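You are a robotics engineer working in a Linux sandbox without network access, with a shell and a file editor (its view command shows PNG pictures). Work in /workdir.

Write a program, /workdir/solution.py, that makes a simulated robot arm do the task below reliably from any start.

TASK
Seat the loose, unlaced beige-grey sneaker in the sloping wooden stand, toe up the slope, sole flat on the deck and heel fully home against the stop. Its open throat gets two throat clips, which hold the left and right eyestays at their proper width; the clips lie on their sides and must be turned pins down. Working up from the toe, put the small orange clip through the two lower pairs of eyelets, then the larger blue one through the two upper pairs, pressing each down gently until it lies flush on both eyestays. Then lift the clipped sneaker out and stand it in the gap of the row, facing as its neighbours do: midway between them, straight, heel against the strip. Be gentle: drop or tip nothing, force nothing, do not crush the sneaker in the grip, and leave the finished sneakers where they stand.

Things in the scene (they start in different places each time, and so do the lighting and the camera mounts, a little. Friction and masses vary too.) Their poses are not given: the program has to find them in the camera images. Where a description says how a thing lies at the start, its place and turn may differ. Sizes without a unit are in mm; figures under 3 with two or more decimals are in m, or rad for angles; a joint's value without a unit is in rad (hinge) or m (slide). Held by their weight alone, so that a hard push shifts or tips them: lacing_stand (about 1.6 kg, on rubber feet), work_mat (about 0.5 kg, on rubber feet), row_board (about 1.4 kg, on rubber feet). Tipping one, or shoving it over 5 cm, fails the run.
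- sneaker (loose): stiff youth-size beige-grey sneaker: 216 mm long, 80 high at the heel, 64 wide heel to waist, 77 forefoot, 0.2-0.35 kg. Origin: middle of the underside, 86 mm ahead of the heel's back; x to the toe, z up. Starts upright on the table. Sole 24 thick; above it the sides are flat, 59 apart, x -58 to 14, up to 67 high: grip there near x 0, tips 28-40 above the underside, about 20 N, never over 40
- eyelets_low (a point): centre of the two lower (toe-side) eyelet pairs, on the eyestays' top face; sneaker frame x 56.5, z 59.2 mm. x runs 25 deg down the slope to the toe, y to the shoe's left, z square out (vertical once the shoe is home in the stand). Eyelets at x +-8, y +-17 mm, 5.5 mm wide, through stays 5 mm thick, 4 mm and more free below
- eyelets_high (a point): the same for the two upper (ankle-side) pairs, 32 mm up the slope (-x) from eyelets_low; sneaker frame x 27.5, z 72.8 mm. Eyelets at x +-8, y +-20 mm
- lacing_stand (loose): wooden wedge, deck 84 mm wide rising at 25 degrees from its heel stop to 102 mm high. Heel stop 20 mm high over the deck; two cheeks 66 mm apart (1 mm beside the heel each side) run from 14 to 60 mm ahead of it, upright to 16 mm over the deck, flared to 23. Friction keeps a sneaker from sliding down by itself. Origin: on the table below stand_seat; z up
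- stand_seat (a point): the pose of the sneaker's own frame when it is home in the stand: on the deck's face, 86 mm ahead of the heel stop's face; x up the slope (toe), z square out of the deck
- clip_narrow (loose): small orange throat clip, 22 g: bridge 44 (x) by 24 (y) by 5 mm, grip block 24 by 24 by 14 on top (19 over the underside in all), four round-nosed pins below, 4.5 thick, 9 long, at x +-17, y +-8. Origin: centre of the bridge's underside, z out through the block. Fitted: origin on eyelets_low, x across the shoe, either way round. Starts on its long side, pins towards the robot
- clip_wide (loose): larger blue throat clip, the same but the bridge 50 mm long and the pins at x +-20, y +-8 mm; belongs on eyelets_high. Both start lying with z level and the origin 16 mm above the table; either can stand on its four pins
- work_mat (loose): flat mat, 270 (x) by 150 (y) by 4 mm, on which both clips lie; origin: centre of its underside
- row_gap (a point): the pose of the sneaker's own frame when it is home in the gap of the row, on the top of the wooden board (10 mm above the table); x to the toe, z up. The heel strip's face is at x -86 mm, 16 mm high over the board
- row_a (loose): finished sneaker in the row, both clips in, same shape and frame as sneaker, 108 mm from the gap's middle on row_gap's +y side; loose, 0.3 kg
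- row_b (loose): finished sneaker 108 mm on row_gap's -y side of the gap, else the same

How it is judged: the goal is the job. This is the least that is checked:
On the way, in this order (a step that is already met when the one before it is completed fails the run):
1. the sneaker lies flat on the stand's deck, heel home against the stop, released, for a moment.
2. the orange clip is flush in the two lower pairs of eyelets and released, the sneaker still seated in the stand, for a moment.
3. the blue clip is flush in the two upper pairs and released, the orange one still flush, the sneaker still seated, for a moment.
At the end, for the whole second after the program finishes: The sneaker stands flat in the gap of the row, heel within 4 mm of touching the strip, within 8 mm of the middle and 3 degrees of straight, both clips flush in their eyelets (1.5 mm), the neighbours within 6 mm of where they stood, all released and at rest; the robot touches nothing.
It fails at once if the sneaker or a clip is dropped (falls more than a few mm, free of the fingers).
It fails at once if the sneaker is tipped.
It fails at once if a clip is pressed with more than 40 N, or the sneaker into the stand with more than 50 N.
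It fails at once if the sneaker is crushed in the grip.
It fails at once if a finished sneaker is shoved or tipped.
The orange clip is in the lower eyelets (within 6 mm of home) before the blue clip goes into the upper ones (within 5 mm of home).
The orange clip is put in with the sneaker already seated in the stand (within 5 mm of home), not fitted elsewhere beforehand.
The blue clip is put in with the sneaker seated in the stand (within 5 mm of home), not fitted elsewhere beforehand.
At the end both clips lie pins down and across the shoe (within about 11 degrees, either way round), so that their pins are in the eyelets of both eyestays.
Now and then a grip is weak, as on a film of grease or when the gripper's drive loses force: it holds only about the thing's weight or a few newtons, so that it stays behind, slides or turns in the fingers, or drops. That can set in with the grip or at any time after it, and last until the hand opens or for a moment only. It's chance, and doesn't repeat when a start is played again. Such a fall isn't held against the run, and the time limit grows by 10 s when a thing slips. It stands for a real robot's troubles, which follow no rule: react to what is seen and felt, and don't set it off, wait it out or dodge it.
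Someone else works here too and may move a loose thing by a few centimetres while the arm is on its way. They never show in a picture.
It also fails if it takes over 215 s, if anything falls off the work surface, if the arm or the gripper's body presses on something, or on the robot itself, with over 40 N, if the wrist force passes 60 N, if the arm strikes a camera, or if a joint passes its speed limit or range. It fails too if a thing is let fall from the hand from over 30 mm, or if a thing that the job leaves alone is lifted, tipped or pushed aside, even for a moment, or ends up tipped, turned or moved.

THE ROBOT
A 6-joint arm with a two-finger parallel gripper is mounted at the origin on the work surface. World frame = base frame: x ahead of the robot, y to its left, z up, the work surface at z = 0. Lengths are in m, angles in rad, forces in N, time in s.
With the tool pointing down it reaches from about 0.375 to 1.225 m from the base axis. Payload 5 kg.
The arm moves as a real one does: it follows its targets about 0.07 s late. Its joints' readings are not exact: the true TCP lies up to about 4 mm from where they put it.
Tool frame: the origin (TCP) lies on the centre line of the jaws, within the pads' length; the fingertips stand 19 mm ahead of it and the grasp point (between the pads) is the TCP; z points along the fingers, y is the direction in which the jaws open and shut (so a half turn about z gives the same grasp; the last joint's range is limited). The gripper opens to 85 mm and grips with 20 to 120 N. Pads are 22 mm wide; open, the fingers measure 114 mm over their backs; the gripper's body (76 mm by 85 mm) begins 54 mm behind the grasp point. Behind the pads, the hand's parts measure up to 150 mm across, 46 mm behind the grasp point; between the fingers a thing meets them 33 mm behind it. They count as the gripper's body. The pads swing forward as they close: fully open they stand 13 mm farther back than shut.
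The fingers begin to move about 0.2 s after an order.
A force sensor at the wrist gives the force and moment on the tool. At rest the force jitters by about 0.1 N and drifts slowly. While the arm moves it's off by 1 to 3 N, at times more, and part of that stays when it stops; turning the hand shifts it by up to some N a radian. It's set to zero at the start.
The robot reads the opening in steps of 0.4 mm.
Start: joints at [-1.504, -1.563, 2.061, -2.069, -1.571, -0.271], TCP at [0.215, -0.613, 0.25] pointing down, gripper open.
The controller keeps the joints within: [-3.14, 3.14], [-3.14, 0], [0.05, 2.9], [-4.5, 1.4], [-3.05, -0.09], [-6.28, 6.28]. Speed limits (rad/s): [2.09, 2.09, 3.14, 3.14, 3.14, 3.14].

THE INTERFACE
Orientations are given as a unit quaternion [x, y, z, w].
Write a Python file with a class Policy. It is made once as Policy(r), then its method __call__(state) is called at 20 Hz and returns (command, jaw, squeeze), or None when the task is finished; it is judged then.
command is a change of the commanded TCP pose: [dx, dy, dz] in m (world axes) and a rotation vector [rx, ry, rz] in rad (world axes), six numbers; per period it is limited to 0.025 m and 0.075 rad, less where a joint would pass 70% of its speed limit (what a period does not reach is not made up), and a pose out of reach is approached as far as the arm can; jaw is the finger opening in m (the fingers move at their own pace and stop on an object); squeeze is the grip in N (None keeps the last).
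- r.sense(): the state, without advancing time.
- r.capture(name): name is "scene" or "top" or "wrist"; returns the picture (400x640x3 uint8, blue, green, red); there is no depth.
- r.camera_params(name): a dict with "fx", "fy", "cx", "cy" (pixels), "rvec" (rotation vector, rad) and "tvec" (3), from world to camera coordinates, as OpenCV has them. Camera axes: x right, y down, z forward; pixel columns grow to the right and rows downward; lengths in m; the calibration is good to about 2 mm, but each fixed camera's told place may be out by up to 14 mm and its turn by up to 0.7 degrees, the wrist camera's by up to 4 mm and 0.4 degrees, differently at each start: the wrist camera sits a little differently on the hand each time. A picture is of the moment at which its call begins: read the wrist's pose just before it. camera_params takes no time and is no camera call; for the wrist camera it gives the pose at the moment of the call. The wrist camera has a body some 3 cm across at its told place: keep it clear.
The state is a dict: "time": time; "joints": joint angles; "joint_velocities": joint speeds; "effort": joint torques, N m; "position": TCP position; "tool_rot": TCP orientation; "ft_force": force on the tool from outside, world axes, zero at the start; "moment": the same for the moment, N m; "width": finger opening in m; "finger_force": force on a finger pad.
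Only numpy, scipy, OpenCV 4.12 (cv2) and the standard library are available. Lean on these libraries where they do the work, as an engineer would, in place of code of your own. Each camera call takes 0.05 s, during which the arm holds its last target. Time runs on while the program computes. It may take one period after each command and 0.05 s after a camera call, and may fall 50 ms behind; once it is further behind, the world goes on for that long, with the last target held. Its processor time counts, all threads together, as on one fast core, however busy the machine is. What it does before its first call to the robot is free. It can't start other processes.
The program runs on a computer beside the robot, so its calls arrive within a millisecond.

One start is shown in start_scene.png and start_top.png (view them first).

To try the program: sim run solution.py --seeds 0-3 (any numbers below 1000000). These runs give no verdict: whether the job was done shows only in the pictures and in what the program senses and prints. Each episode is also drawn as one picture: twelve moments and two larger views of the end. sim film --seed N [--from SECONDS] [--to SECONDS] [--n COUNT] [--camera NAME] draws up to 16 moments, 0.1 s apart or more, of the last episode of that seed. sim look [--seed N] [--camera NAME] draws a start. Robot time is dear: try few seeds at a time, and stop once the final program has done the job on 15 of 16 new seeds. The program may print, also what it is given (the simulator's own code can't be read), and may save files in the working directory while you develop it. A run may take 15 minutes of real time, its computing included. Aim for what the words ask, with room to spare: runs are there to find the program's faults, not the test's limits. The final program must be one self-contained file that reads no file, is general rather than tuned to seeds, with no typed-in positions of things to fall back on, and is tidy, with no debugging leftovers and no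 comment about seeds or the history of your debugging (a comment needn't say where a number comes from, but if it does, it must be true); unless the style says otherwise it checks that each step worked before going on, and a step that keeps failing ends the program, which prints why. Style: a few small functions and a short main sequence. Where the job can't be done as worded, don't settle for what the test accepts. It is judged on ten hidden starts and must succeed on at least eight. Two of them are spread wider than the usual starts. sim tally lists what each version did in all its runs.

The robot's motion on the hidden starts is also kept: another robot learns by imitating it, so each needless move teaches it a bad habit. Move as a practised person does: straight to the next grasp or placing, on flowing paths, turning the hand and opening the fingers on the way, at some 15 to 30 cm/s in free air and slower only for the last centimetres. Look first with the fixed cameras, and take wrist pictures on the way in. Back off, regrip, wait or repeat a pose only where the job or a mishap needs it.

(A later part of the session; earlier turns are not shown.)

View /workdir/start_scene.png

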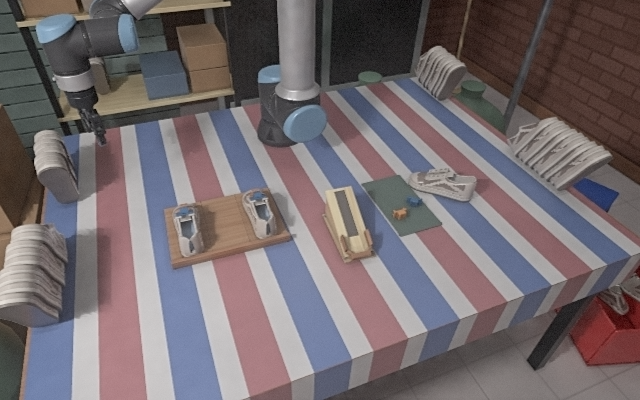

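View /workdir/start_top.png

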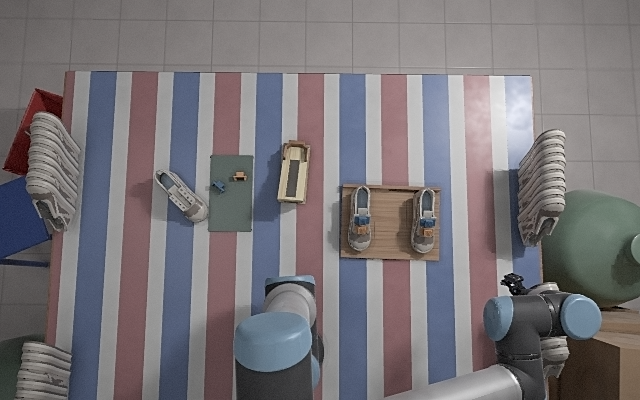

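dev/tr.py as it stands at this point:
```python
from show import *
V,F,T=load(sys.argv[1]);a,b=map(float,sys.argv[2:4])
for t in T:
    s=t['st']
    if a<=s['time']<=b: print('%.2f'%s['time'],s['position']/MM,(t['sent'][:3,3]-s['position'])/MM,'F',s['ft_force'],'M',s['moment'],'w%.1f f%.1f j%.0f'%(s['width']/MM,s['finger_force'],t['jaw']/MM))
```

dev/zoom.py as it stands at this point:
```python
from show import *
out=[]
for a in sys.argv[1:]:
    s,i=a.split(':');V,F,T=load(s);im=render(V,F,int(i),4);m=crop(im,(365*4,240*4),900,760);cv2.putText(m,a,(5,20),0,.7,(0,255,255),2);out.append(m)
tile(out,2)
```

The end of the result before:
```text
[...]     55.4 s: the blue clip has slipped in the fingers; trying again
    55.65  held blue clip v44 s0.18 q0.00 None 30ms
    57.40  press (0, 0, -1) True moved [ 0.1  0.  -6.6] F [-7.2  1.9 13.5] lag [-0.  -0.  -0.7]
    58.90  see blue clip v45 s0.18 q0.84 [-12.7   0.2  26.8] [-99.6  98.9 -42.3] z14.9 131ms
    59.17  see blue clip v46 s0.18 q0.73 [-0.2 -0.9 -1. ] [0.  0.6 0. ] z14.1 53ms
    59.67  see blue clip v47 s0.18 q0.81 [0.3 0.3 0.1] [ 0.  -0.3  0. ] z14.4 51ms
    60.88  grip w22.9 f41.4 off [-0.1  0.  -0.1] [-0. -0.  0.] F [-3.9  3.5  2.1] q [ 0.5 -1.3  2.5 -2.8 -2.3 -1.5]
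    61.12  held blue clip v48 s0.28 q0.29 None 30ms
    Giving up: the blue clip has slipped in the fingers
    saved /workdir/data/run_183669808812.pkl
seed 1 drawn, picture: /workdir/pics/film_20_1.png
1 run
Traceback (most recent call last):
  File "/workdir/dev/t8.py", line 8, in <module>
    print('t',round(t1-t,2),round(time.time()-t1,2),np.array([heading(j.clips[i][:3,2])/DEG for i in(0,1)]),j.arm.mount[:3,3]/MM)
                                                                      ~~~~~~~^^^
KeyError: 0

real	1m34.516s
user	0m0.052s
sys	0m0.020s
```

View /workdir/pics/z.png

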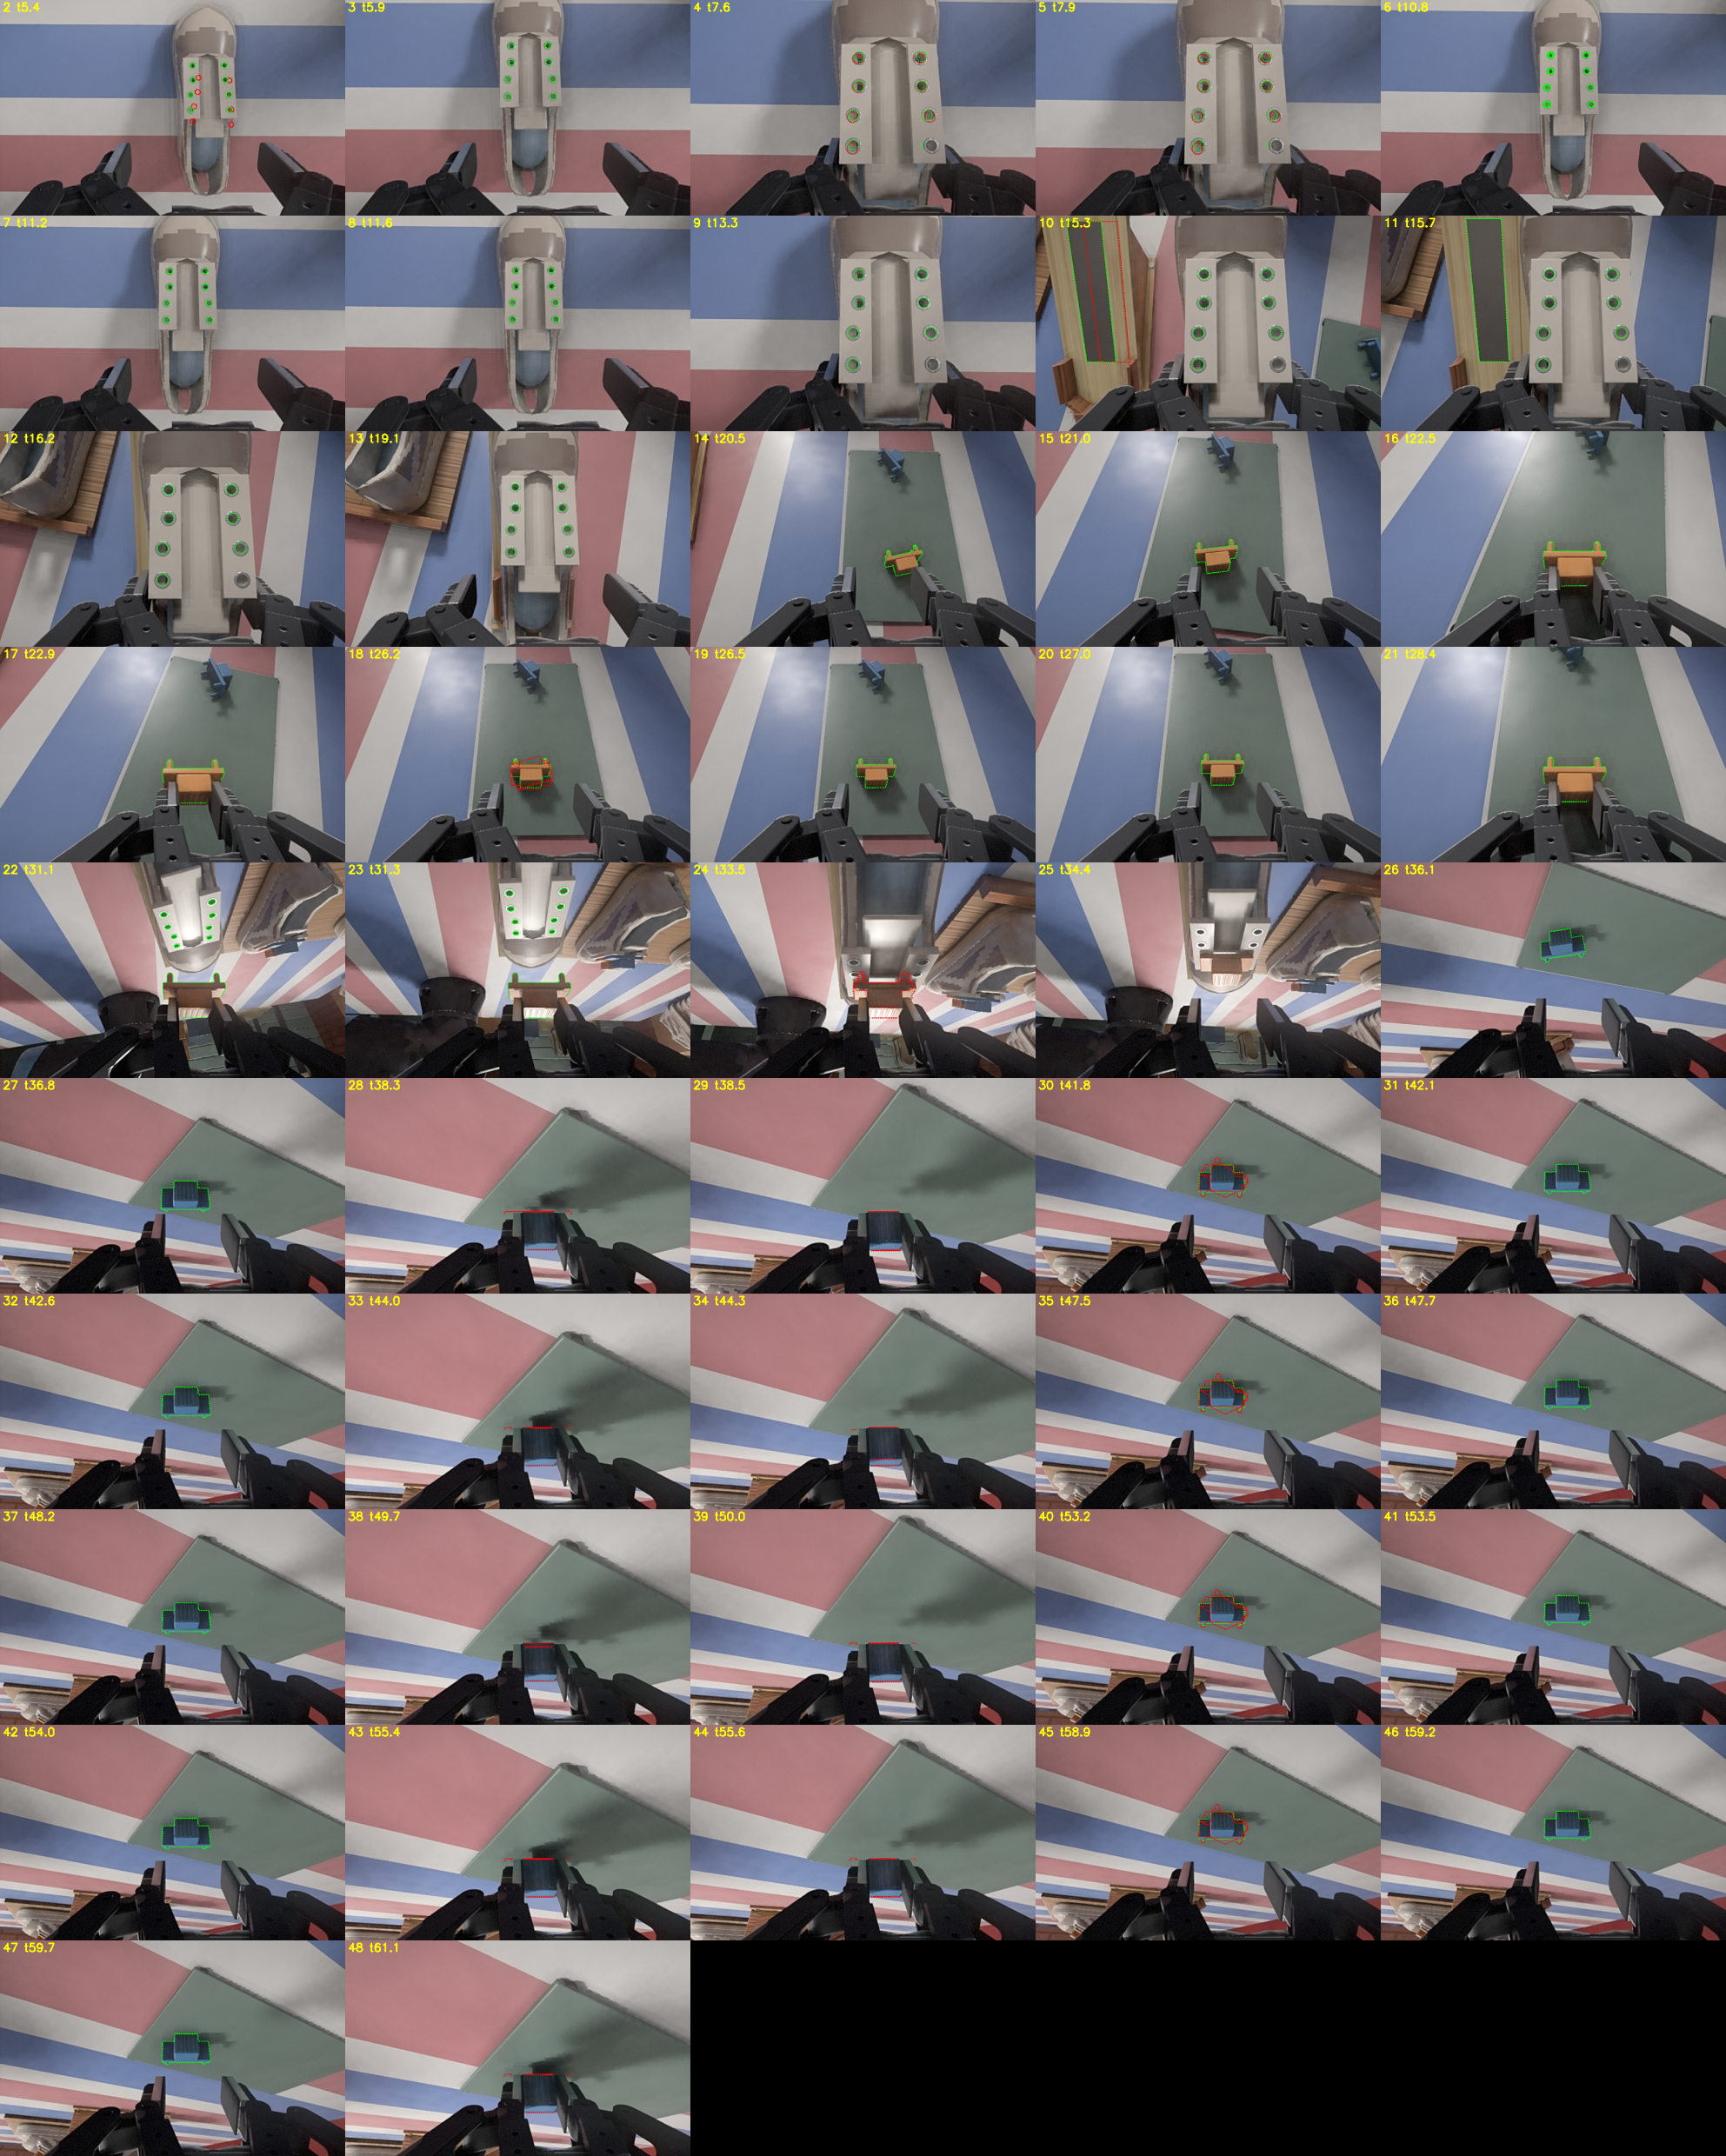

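```bash
cd /workdir; cp data/seed_1.pkl data/seed_slip2.pkl; python3 dev/tr.py 1 7.1 8.0; python3 dev/tr.py 1 22.3 23.2;  python3 dev/tr.py 1 32.2 33.9; python3 dev/zoom.py 1:4 1:17 1:24 1:25
```

View /workdir/pics/z.png

```text
7.12 [399.84 471.95  50.46] [-0.12 -0.08  0.03] F [-0.4  -0.01  1.99] M [ 0.01  0.04 -0.01] w58.8 f28.7 j47
7.17 [399.83 471.94  50.46] [-0.11 -0.07  0.74] F [0.08 0.2  0.37] M [ 0.09 -0.06  0.  ] w58.8 f28.5 j47
7.22 [399.73 471.87  50.52] [-0.01 -0.01  2.39] F [-0.31  0.14 -2.29] M [ 0.01 -0.   -0.01] w58.8 f28.2 j47
7.27 [399.57 471.76  50.96] [0.15 0.11 4.95] F [-0.32 -0.67 -2.77] M [-0.02 -0.   -0.  ] w58.8 f28.1 j47
7.32 [399.49 471.7   52.3 ] [0.23 0.16 7.9 ] F [-0.72 -0.88 -2.86] M [-0.01 -0.01 -0.01] w58.8 f27.8 j47
7.37 [399.42 471.66  54.82] [ 0.3   0.2  10.67] F [-1.23 -0.55 -2.59] M [-0.01  0.02 -0.01] w58.8 f27.3 j47
7.42 [399.41 471.64  58.65] [ 0.31  0.22 12.69] F [-0.34 -1.02 -3.19] M [-0.14 -0.03 -0.  ] w58.4 f28.1 j47
7.47 [399.44 471.66  63.56] [ 0.27  0.2  13.78] F [ 0.29 -1.02 -1.59] M [-0.01 -0.   -0.01] w58.4 f28.1 j47
7.52 [399.48 471.7   69.2 ] [ 0.24  0.16 14.13] F [-0.74 -0.32 -2.19] M [ 0.02  0.   -0.01] w58.4 f28.1 j47
7.57 [399.53 471.74  75.19] [ 0.18  0.12 14.02] F [-1.17 -0.77 -2.68] M [ 0.04 -0.01 -0.02] w58.4 f28.1 j47
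7.62 [399.56 471.77  81.22] [ 0.15  0.08 17.34] F [-1.17 -0.42 -2.99] M [ 0.03  0.   -0.02] w58.4 f28.1 j47
7.72 [399.82 471.95  89.92] [-0.11 -0.1   7.77] F [ 0.25 -0.24 -5.22] M [ 0.02 -0.07 -0.01] w58.4 f28.1 j47
7.77 [399.43 471.66  94.89] [0.29 0.19 0.87] F [-1.01 -1.3   1.98] M [ 0.    0.1  -0.02] w58.4 f28.1 j47
7.82 [399.95 472.07  97.53] [-0.23 -0.21 -3.69] F [-0.52  0.22  1.22] M [ 0.07 -0.07  0.01] w58.4 f28.1 j47
7.87 [399.97 472.08  96.67] [-0.25 -0.22 -4.2 ] F [-0.81 -0.04 -1.53] M [ 0.03 -0.01 -0.01] w58.4 f28.1 j47
7.97 [399.55 471.76  93.74] [ 0.18  0.1  -2.56] F [-0.17 -0.12 -1.72] M [ 0.02  0.03 -0.01] w58.4 f28.1 j47
22.33 [621.53 243.27  26.47] [-0.01 -0.01  3.15] F [-1.19  0.7   0.43] M [ 0.34 -1.44 -0.01] w22.5 f40.2 j12
22.38 [621.44 243.25  27.15] [0.09 0.02 6.46] F [-1.21  0.39 -0.21] M [ 0.34 -1.48 -0.02] w22.5 f40.2 j12
22.43 [621.35 243.22  28.99] [ 0.18  0.04 10.35] F [-0.57  0.41 -0.44] M [ 0.36 -1.52 -0.02] w22.5 f40.2 j12
22.48 [621.27 243.21  32.38] [ 0.25 -0.19 13.95] F [-0.98  0.01 -0.36] M [ 0.37 -1.52 -0.02] w22.5 f40.2 j12
22.58 [621.7  243.28  39.75] [-0.23 -1.36 14.07] F [ 0.46  1.33 -0.88] M [ 0.39 -1.63 -0.02] w22.5 f40.2 j12
22.63 [621.24 242.96  44.38] [ 0.13 -3.7  16.73] F [-1.81  0.17 -0.39] M [ 0.41 -1.53 -0.07] w22.5 f40.2 j12
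22.68 [621.18 242.04  51.21] [ -0.18 -10.4   21.58] F [-0.31  0.35  1.23] M [ 0.43 -1.44 -0.1 ] w23.7 f10.7 j12
22.73 [621.17 239.57  59.  ] [-0.09 -6.31 13.05] F [-0.88  1.87 -1.17] M [ 0.64 -1.58 -0.28] w24.1 f1.5 j12
22.78 [620.98 234.75  67.97] [0.27 1.88 2.11] F [-1.51 -2.25  5.7 ] M [-0.14 -0.96  0.33] w22.5 f42.8 j12
22.83 [621.78 233.67  71.91] [-0.37  6.53 -3.93] F [-0.46 -1.14  3.93] M [ 0.04 -1.16  0.2 ] w22.5 f42.8 j12
22.88 [621.9  235.71  71.22] [-0.39  6.74 -4.7 ] F [-0.93  0.24  1.28] M [ 0.23 -1.33  0.07] w22.5 f42.8 j12
22.98 [621.39 240.15  68.09] [ 0.19  2.64 -2.41] F [-0.69  0.18  1.54] M [ 0.29 -1.38  0.02] w22.5 f42.8 j12
23.03 [621.49 241.71  67.02] [ 0.21  0.13 -2.35] F [-0.87  1.73  0.09] M [ 0.42 -1.4  -0.1 ] w22.5 f42.8 j12
23.08 [621.55 242.48  65.98] [ 0.34 -2.3  -3.07] F [-0.98  2.54 -0.03] M [ 0.46 -1.39 -0.14] w22.5 f42.8 j12
23.13 [621.6  242.17  64.92] [ 0.55 -4.33 -4.49] F [-1.85  2.02  0.07] M [ 0.43 -1.34 -0.14] w22.5 f42.8 j12
23.18 [621.79 240.9   63.41] [ 0.65 -5.73 -5.87] F [-0.31  1.94  1.3 ] M [ 0.38 -1.35 -0.12] w22.5 f42.8 j12
32.20 [ 480.95 -110.45  165.9 ] [ 0.03 -0.   -0.8 ] F [ 0.81  2.06 -1.2 ] M [ 0.36 -1.48  0.01] w22.5 f40.0 j12
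32.25 [ 481.   -110.46  165.66] [-0.01  0.01 -0.99] F [ 0.42  1.98 -1.25] M [ 0.36 -1.5   0.03] w22.5 f40.0 j12
32.30 [ 480.98 -110.46  165.26] [ 0.    0.01 -1.03] F [ 0.77  2.07 -1.37] M [ 0.37 -1.51  0.01] w22.5 f40.0 j12
32.35 [ 480.98 -110.44  164.8 ] [ 0.01 -0.   -1.01] F [ 0.62  2.22 -1.17] M [ 0.36 -1.51  0.02] w22.5 f40.0 j12
32.40 [ 480.99 -110.44  164.36] [ 0.   -0.   -1.01] F [ 0.86  2.11 -1.75] M [ 0.36 -1.52  0.03] w22.5 f40.0 j12
32.45 [ 480.98 -110.44  163.92] [ 0.01 -0.   -1.02] F [ 0.61  2.45 -1.53] M [ 0.35 -1.51  0.01] w22.5 f40.0 j12
32.50 [ 480.98 -110.43  163.47] [ 0.02 -0.01 -1.03] F [ 0.8   2.11 -1.44] M [ 0.36 -1.5   0.03] w22.5 f40.0 j12
32.55 [ 480.98 -110.42  163.02] [ 0.01 -0.02 -1.02] F [ 0.59  2.2  -1.32] M [ 0.36 -1.51  0.03] w22.5 f40.0 j12
32.60 [ 480.99 -110.42  162.58] [ 0.01 -0.01 -1.02] F [ 0.9   1.96 -1.72] M [ 0.37 -1.51  0.01] w22.5 f40.0 j12
32.65 [ 480.98 -110.42  162.13] [ 0.02 -0.01 -1.03] F [ 0.77  1.95 -1.45] M [ 0.35 -1.49  0.02] w22.5 f40.0 j12
32.70 [ 480.97 -110.42  161.69] [ 0.03 -0.01 -1.01] F [ 0.32  2.06 -1.15] M [ 0.34 -1.42  0.04] w22.5 f40.0 j12
32.75 [ 480.96 -110.42  161.24] [ 0.04 -0.01 -0.97] F [-0.08  1.78 -0.98] M [ 0.34 -1.38  0.03] w22.5 f40.0 j12
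32.80 [ 480.96 -110.42  160.8 ] [ 0.05 -0.01 -0.94] F [ 0.1   2.24 -1.  ] M [ 0.32 -1.36  0.03] w22.5 f40.0 j12
32.85 [ 480.95 -110.42  160.38] [ 0.06 -0.   -0.93] F [ 0.16  1.89 -0.97] M [ 0.32 -1.34  0.04] w22.5 f40.0 j12
32.90 [ 480.95 -110.4   159.97] [ 0.06 -0.02 -0.94] F [ 0.18  2.28 -1.14] M [ 0.31 -1.32  0.04] w22.5 f40.0 j12
32.95 [ 480.95 -110.42  159.56] [ 0.06 -0.   -0.92] F [-0.15  2.18 -0.75] M [ 0.32 -1.31  0.04] w22.5 f40.0 j12
33.00 [ 480.93 -110.41  159.14] [ 0.07 -0.01 -0.89] F [-0.35  2.07 -0.71] M [ 0.32 -1.31  0.04] w22.5 f40.0 j12
33.05 [ 480.94 -110.41  158.75] [ 0.06 -0.01 -0.9 ] F [ 0.03  1.94 -0.91] M [ 0.31 -1.32  0.03] w22.5 f40.0 j12
33.10 [ 480.93 -110.41  158.34] [ 0.07 -0.01 -0.92] F [-0.26  1.89 -1.2 ] M [ 0.32 -1.3   0.03] w22.5 f40.0 j12
33.15 [ 480.94 -110.41  157.95] [ 0.06 -0.01 -0.94] F [-0.27  2.04 -0.96] M [ 0.31 -1.3   0.04] w22.5 f40.0 j12
33.20 [ 480.93 -110.4   157.54] [ 0.07 -0.01 -0.95] F [ 0.09  1.66 -1.06] M [ 0.32 -1.29  0.04] w22.5 f40.0 j12
33.25 [ 480.93 -110.4   157.12] [ 0.07 -0.01 -0.91] F [ 0.08  1.65 -0.73] M [ 0.31 -1.3   0.05] w22.5 f40.0 j12
33.30 [ 480.93 -110.4   156.7 ] [ 0.07 -0.01 -0.9 ] F [ 0.27  1.94 -0.92] M [ 0.31 -1.31  0.04] w22.5 f40.0 j12
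33.35 [ 480.92 -110.4   156.29] [ 0.08 -0.01 -0.93] F [-0.17  1.88 -1.31] M [ 0.32 -1.3   0.03] w22.5 f40.0 j12
33.40 [ 480.92 -110.41  155.9 ] [ 0.07 -0.   -0.99] F [-0.35  1.86 -1.44] M [ 0.3  -1.3   0.03] w22.5 f40.0 j12
33.45 [ 480.94 -110.41  155.48] [ 0.06 -0.   -0.98] F [ 0.41  1.96 -1.01] M [ 0.31 -1.3   0.05] w22.5 f40.0 j12
33.50 [ 480.93 -110.41  155.04] [ 0.07  0.   -0.95] F [-0.06  1.92 -1.01] M [ 0.31 -1.3   0.04] w22.5 f40.0 j12
33.55 [ 480.92 -110.42  154.66] [ 0. -0.  0.] F [-1.21  2.87  7.19] M [ 0.04  0.56 -0.09] w22.5 f40.6 j40
33.65 [ 481.02 -110.5   154.59] [-0.11  0.09  0.08] F [-2.11  3.65 10.44] M [ 0.13  1.38 -0.37] w22.5 f40.8 j40
33.70 [ 480.94 -110.46  154.75] [-0.02  0.04 -0.09] F [-1.07  2.74  2.51] M [ 0.25 -0.42 -0.08] w22.5 f40.2 j40
33.75 [ 480.93 -110.44  154.79] [-0.01  0.02 -0.12] F [-0.6   2.24  1.17] M [ 0.25 -0.71 -0.01] w22.5 f40.1 j40
33.80 [ 480.93 -110.45  154.78] [-0.02  0.04 -0.11] F [0.04 2.06 1.5 ] M [ 0.23 -0.77  0.01] w22.5 f40.2 j40
33.85 [ 480.9  -110.42  154.71] [ 0.02  0.   -0.05] F [ 1.19  2.05 -1.18] M [ 0.35 -1.47  0.01] w28.7 f0.0 j40
33.90 [ 480.92 -110.41  154.68] [0.07 0.01 0.18] F [ 0.82  2.19 -1.02] M [ 0.34 -1.47  0.02] w35.9 f0.0 j40
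```

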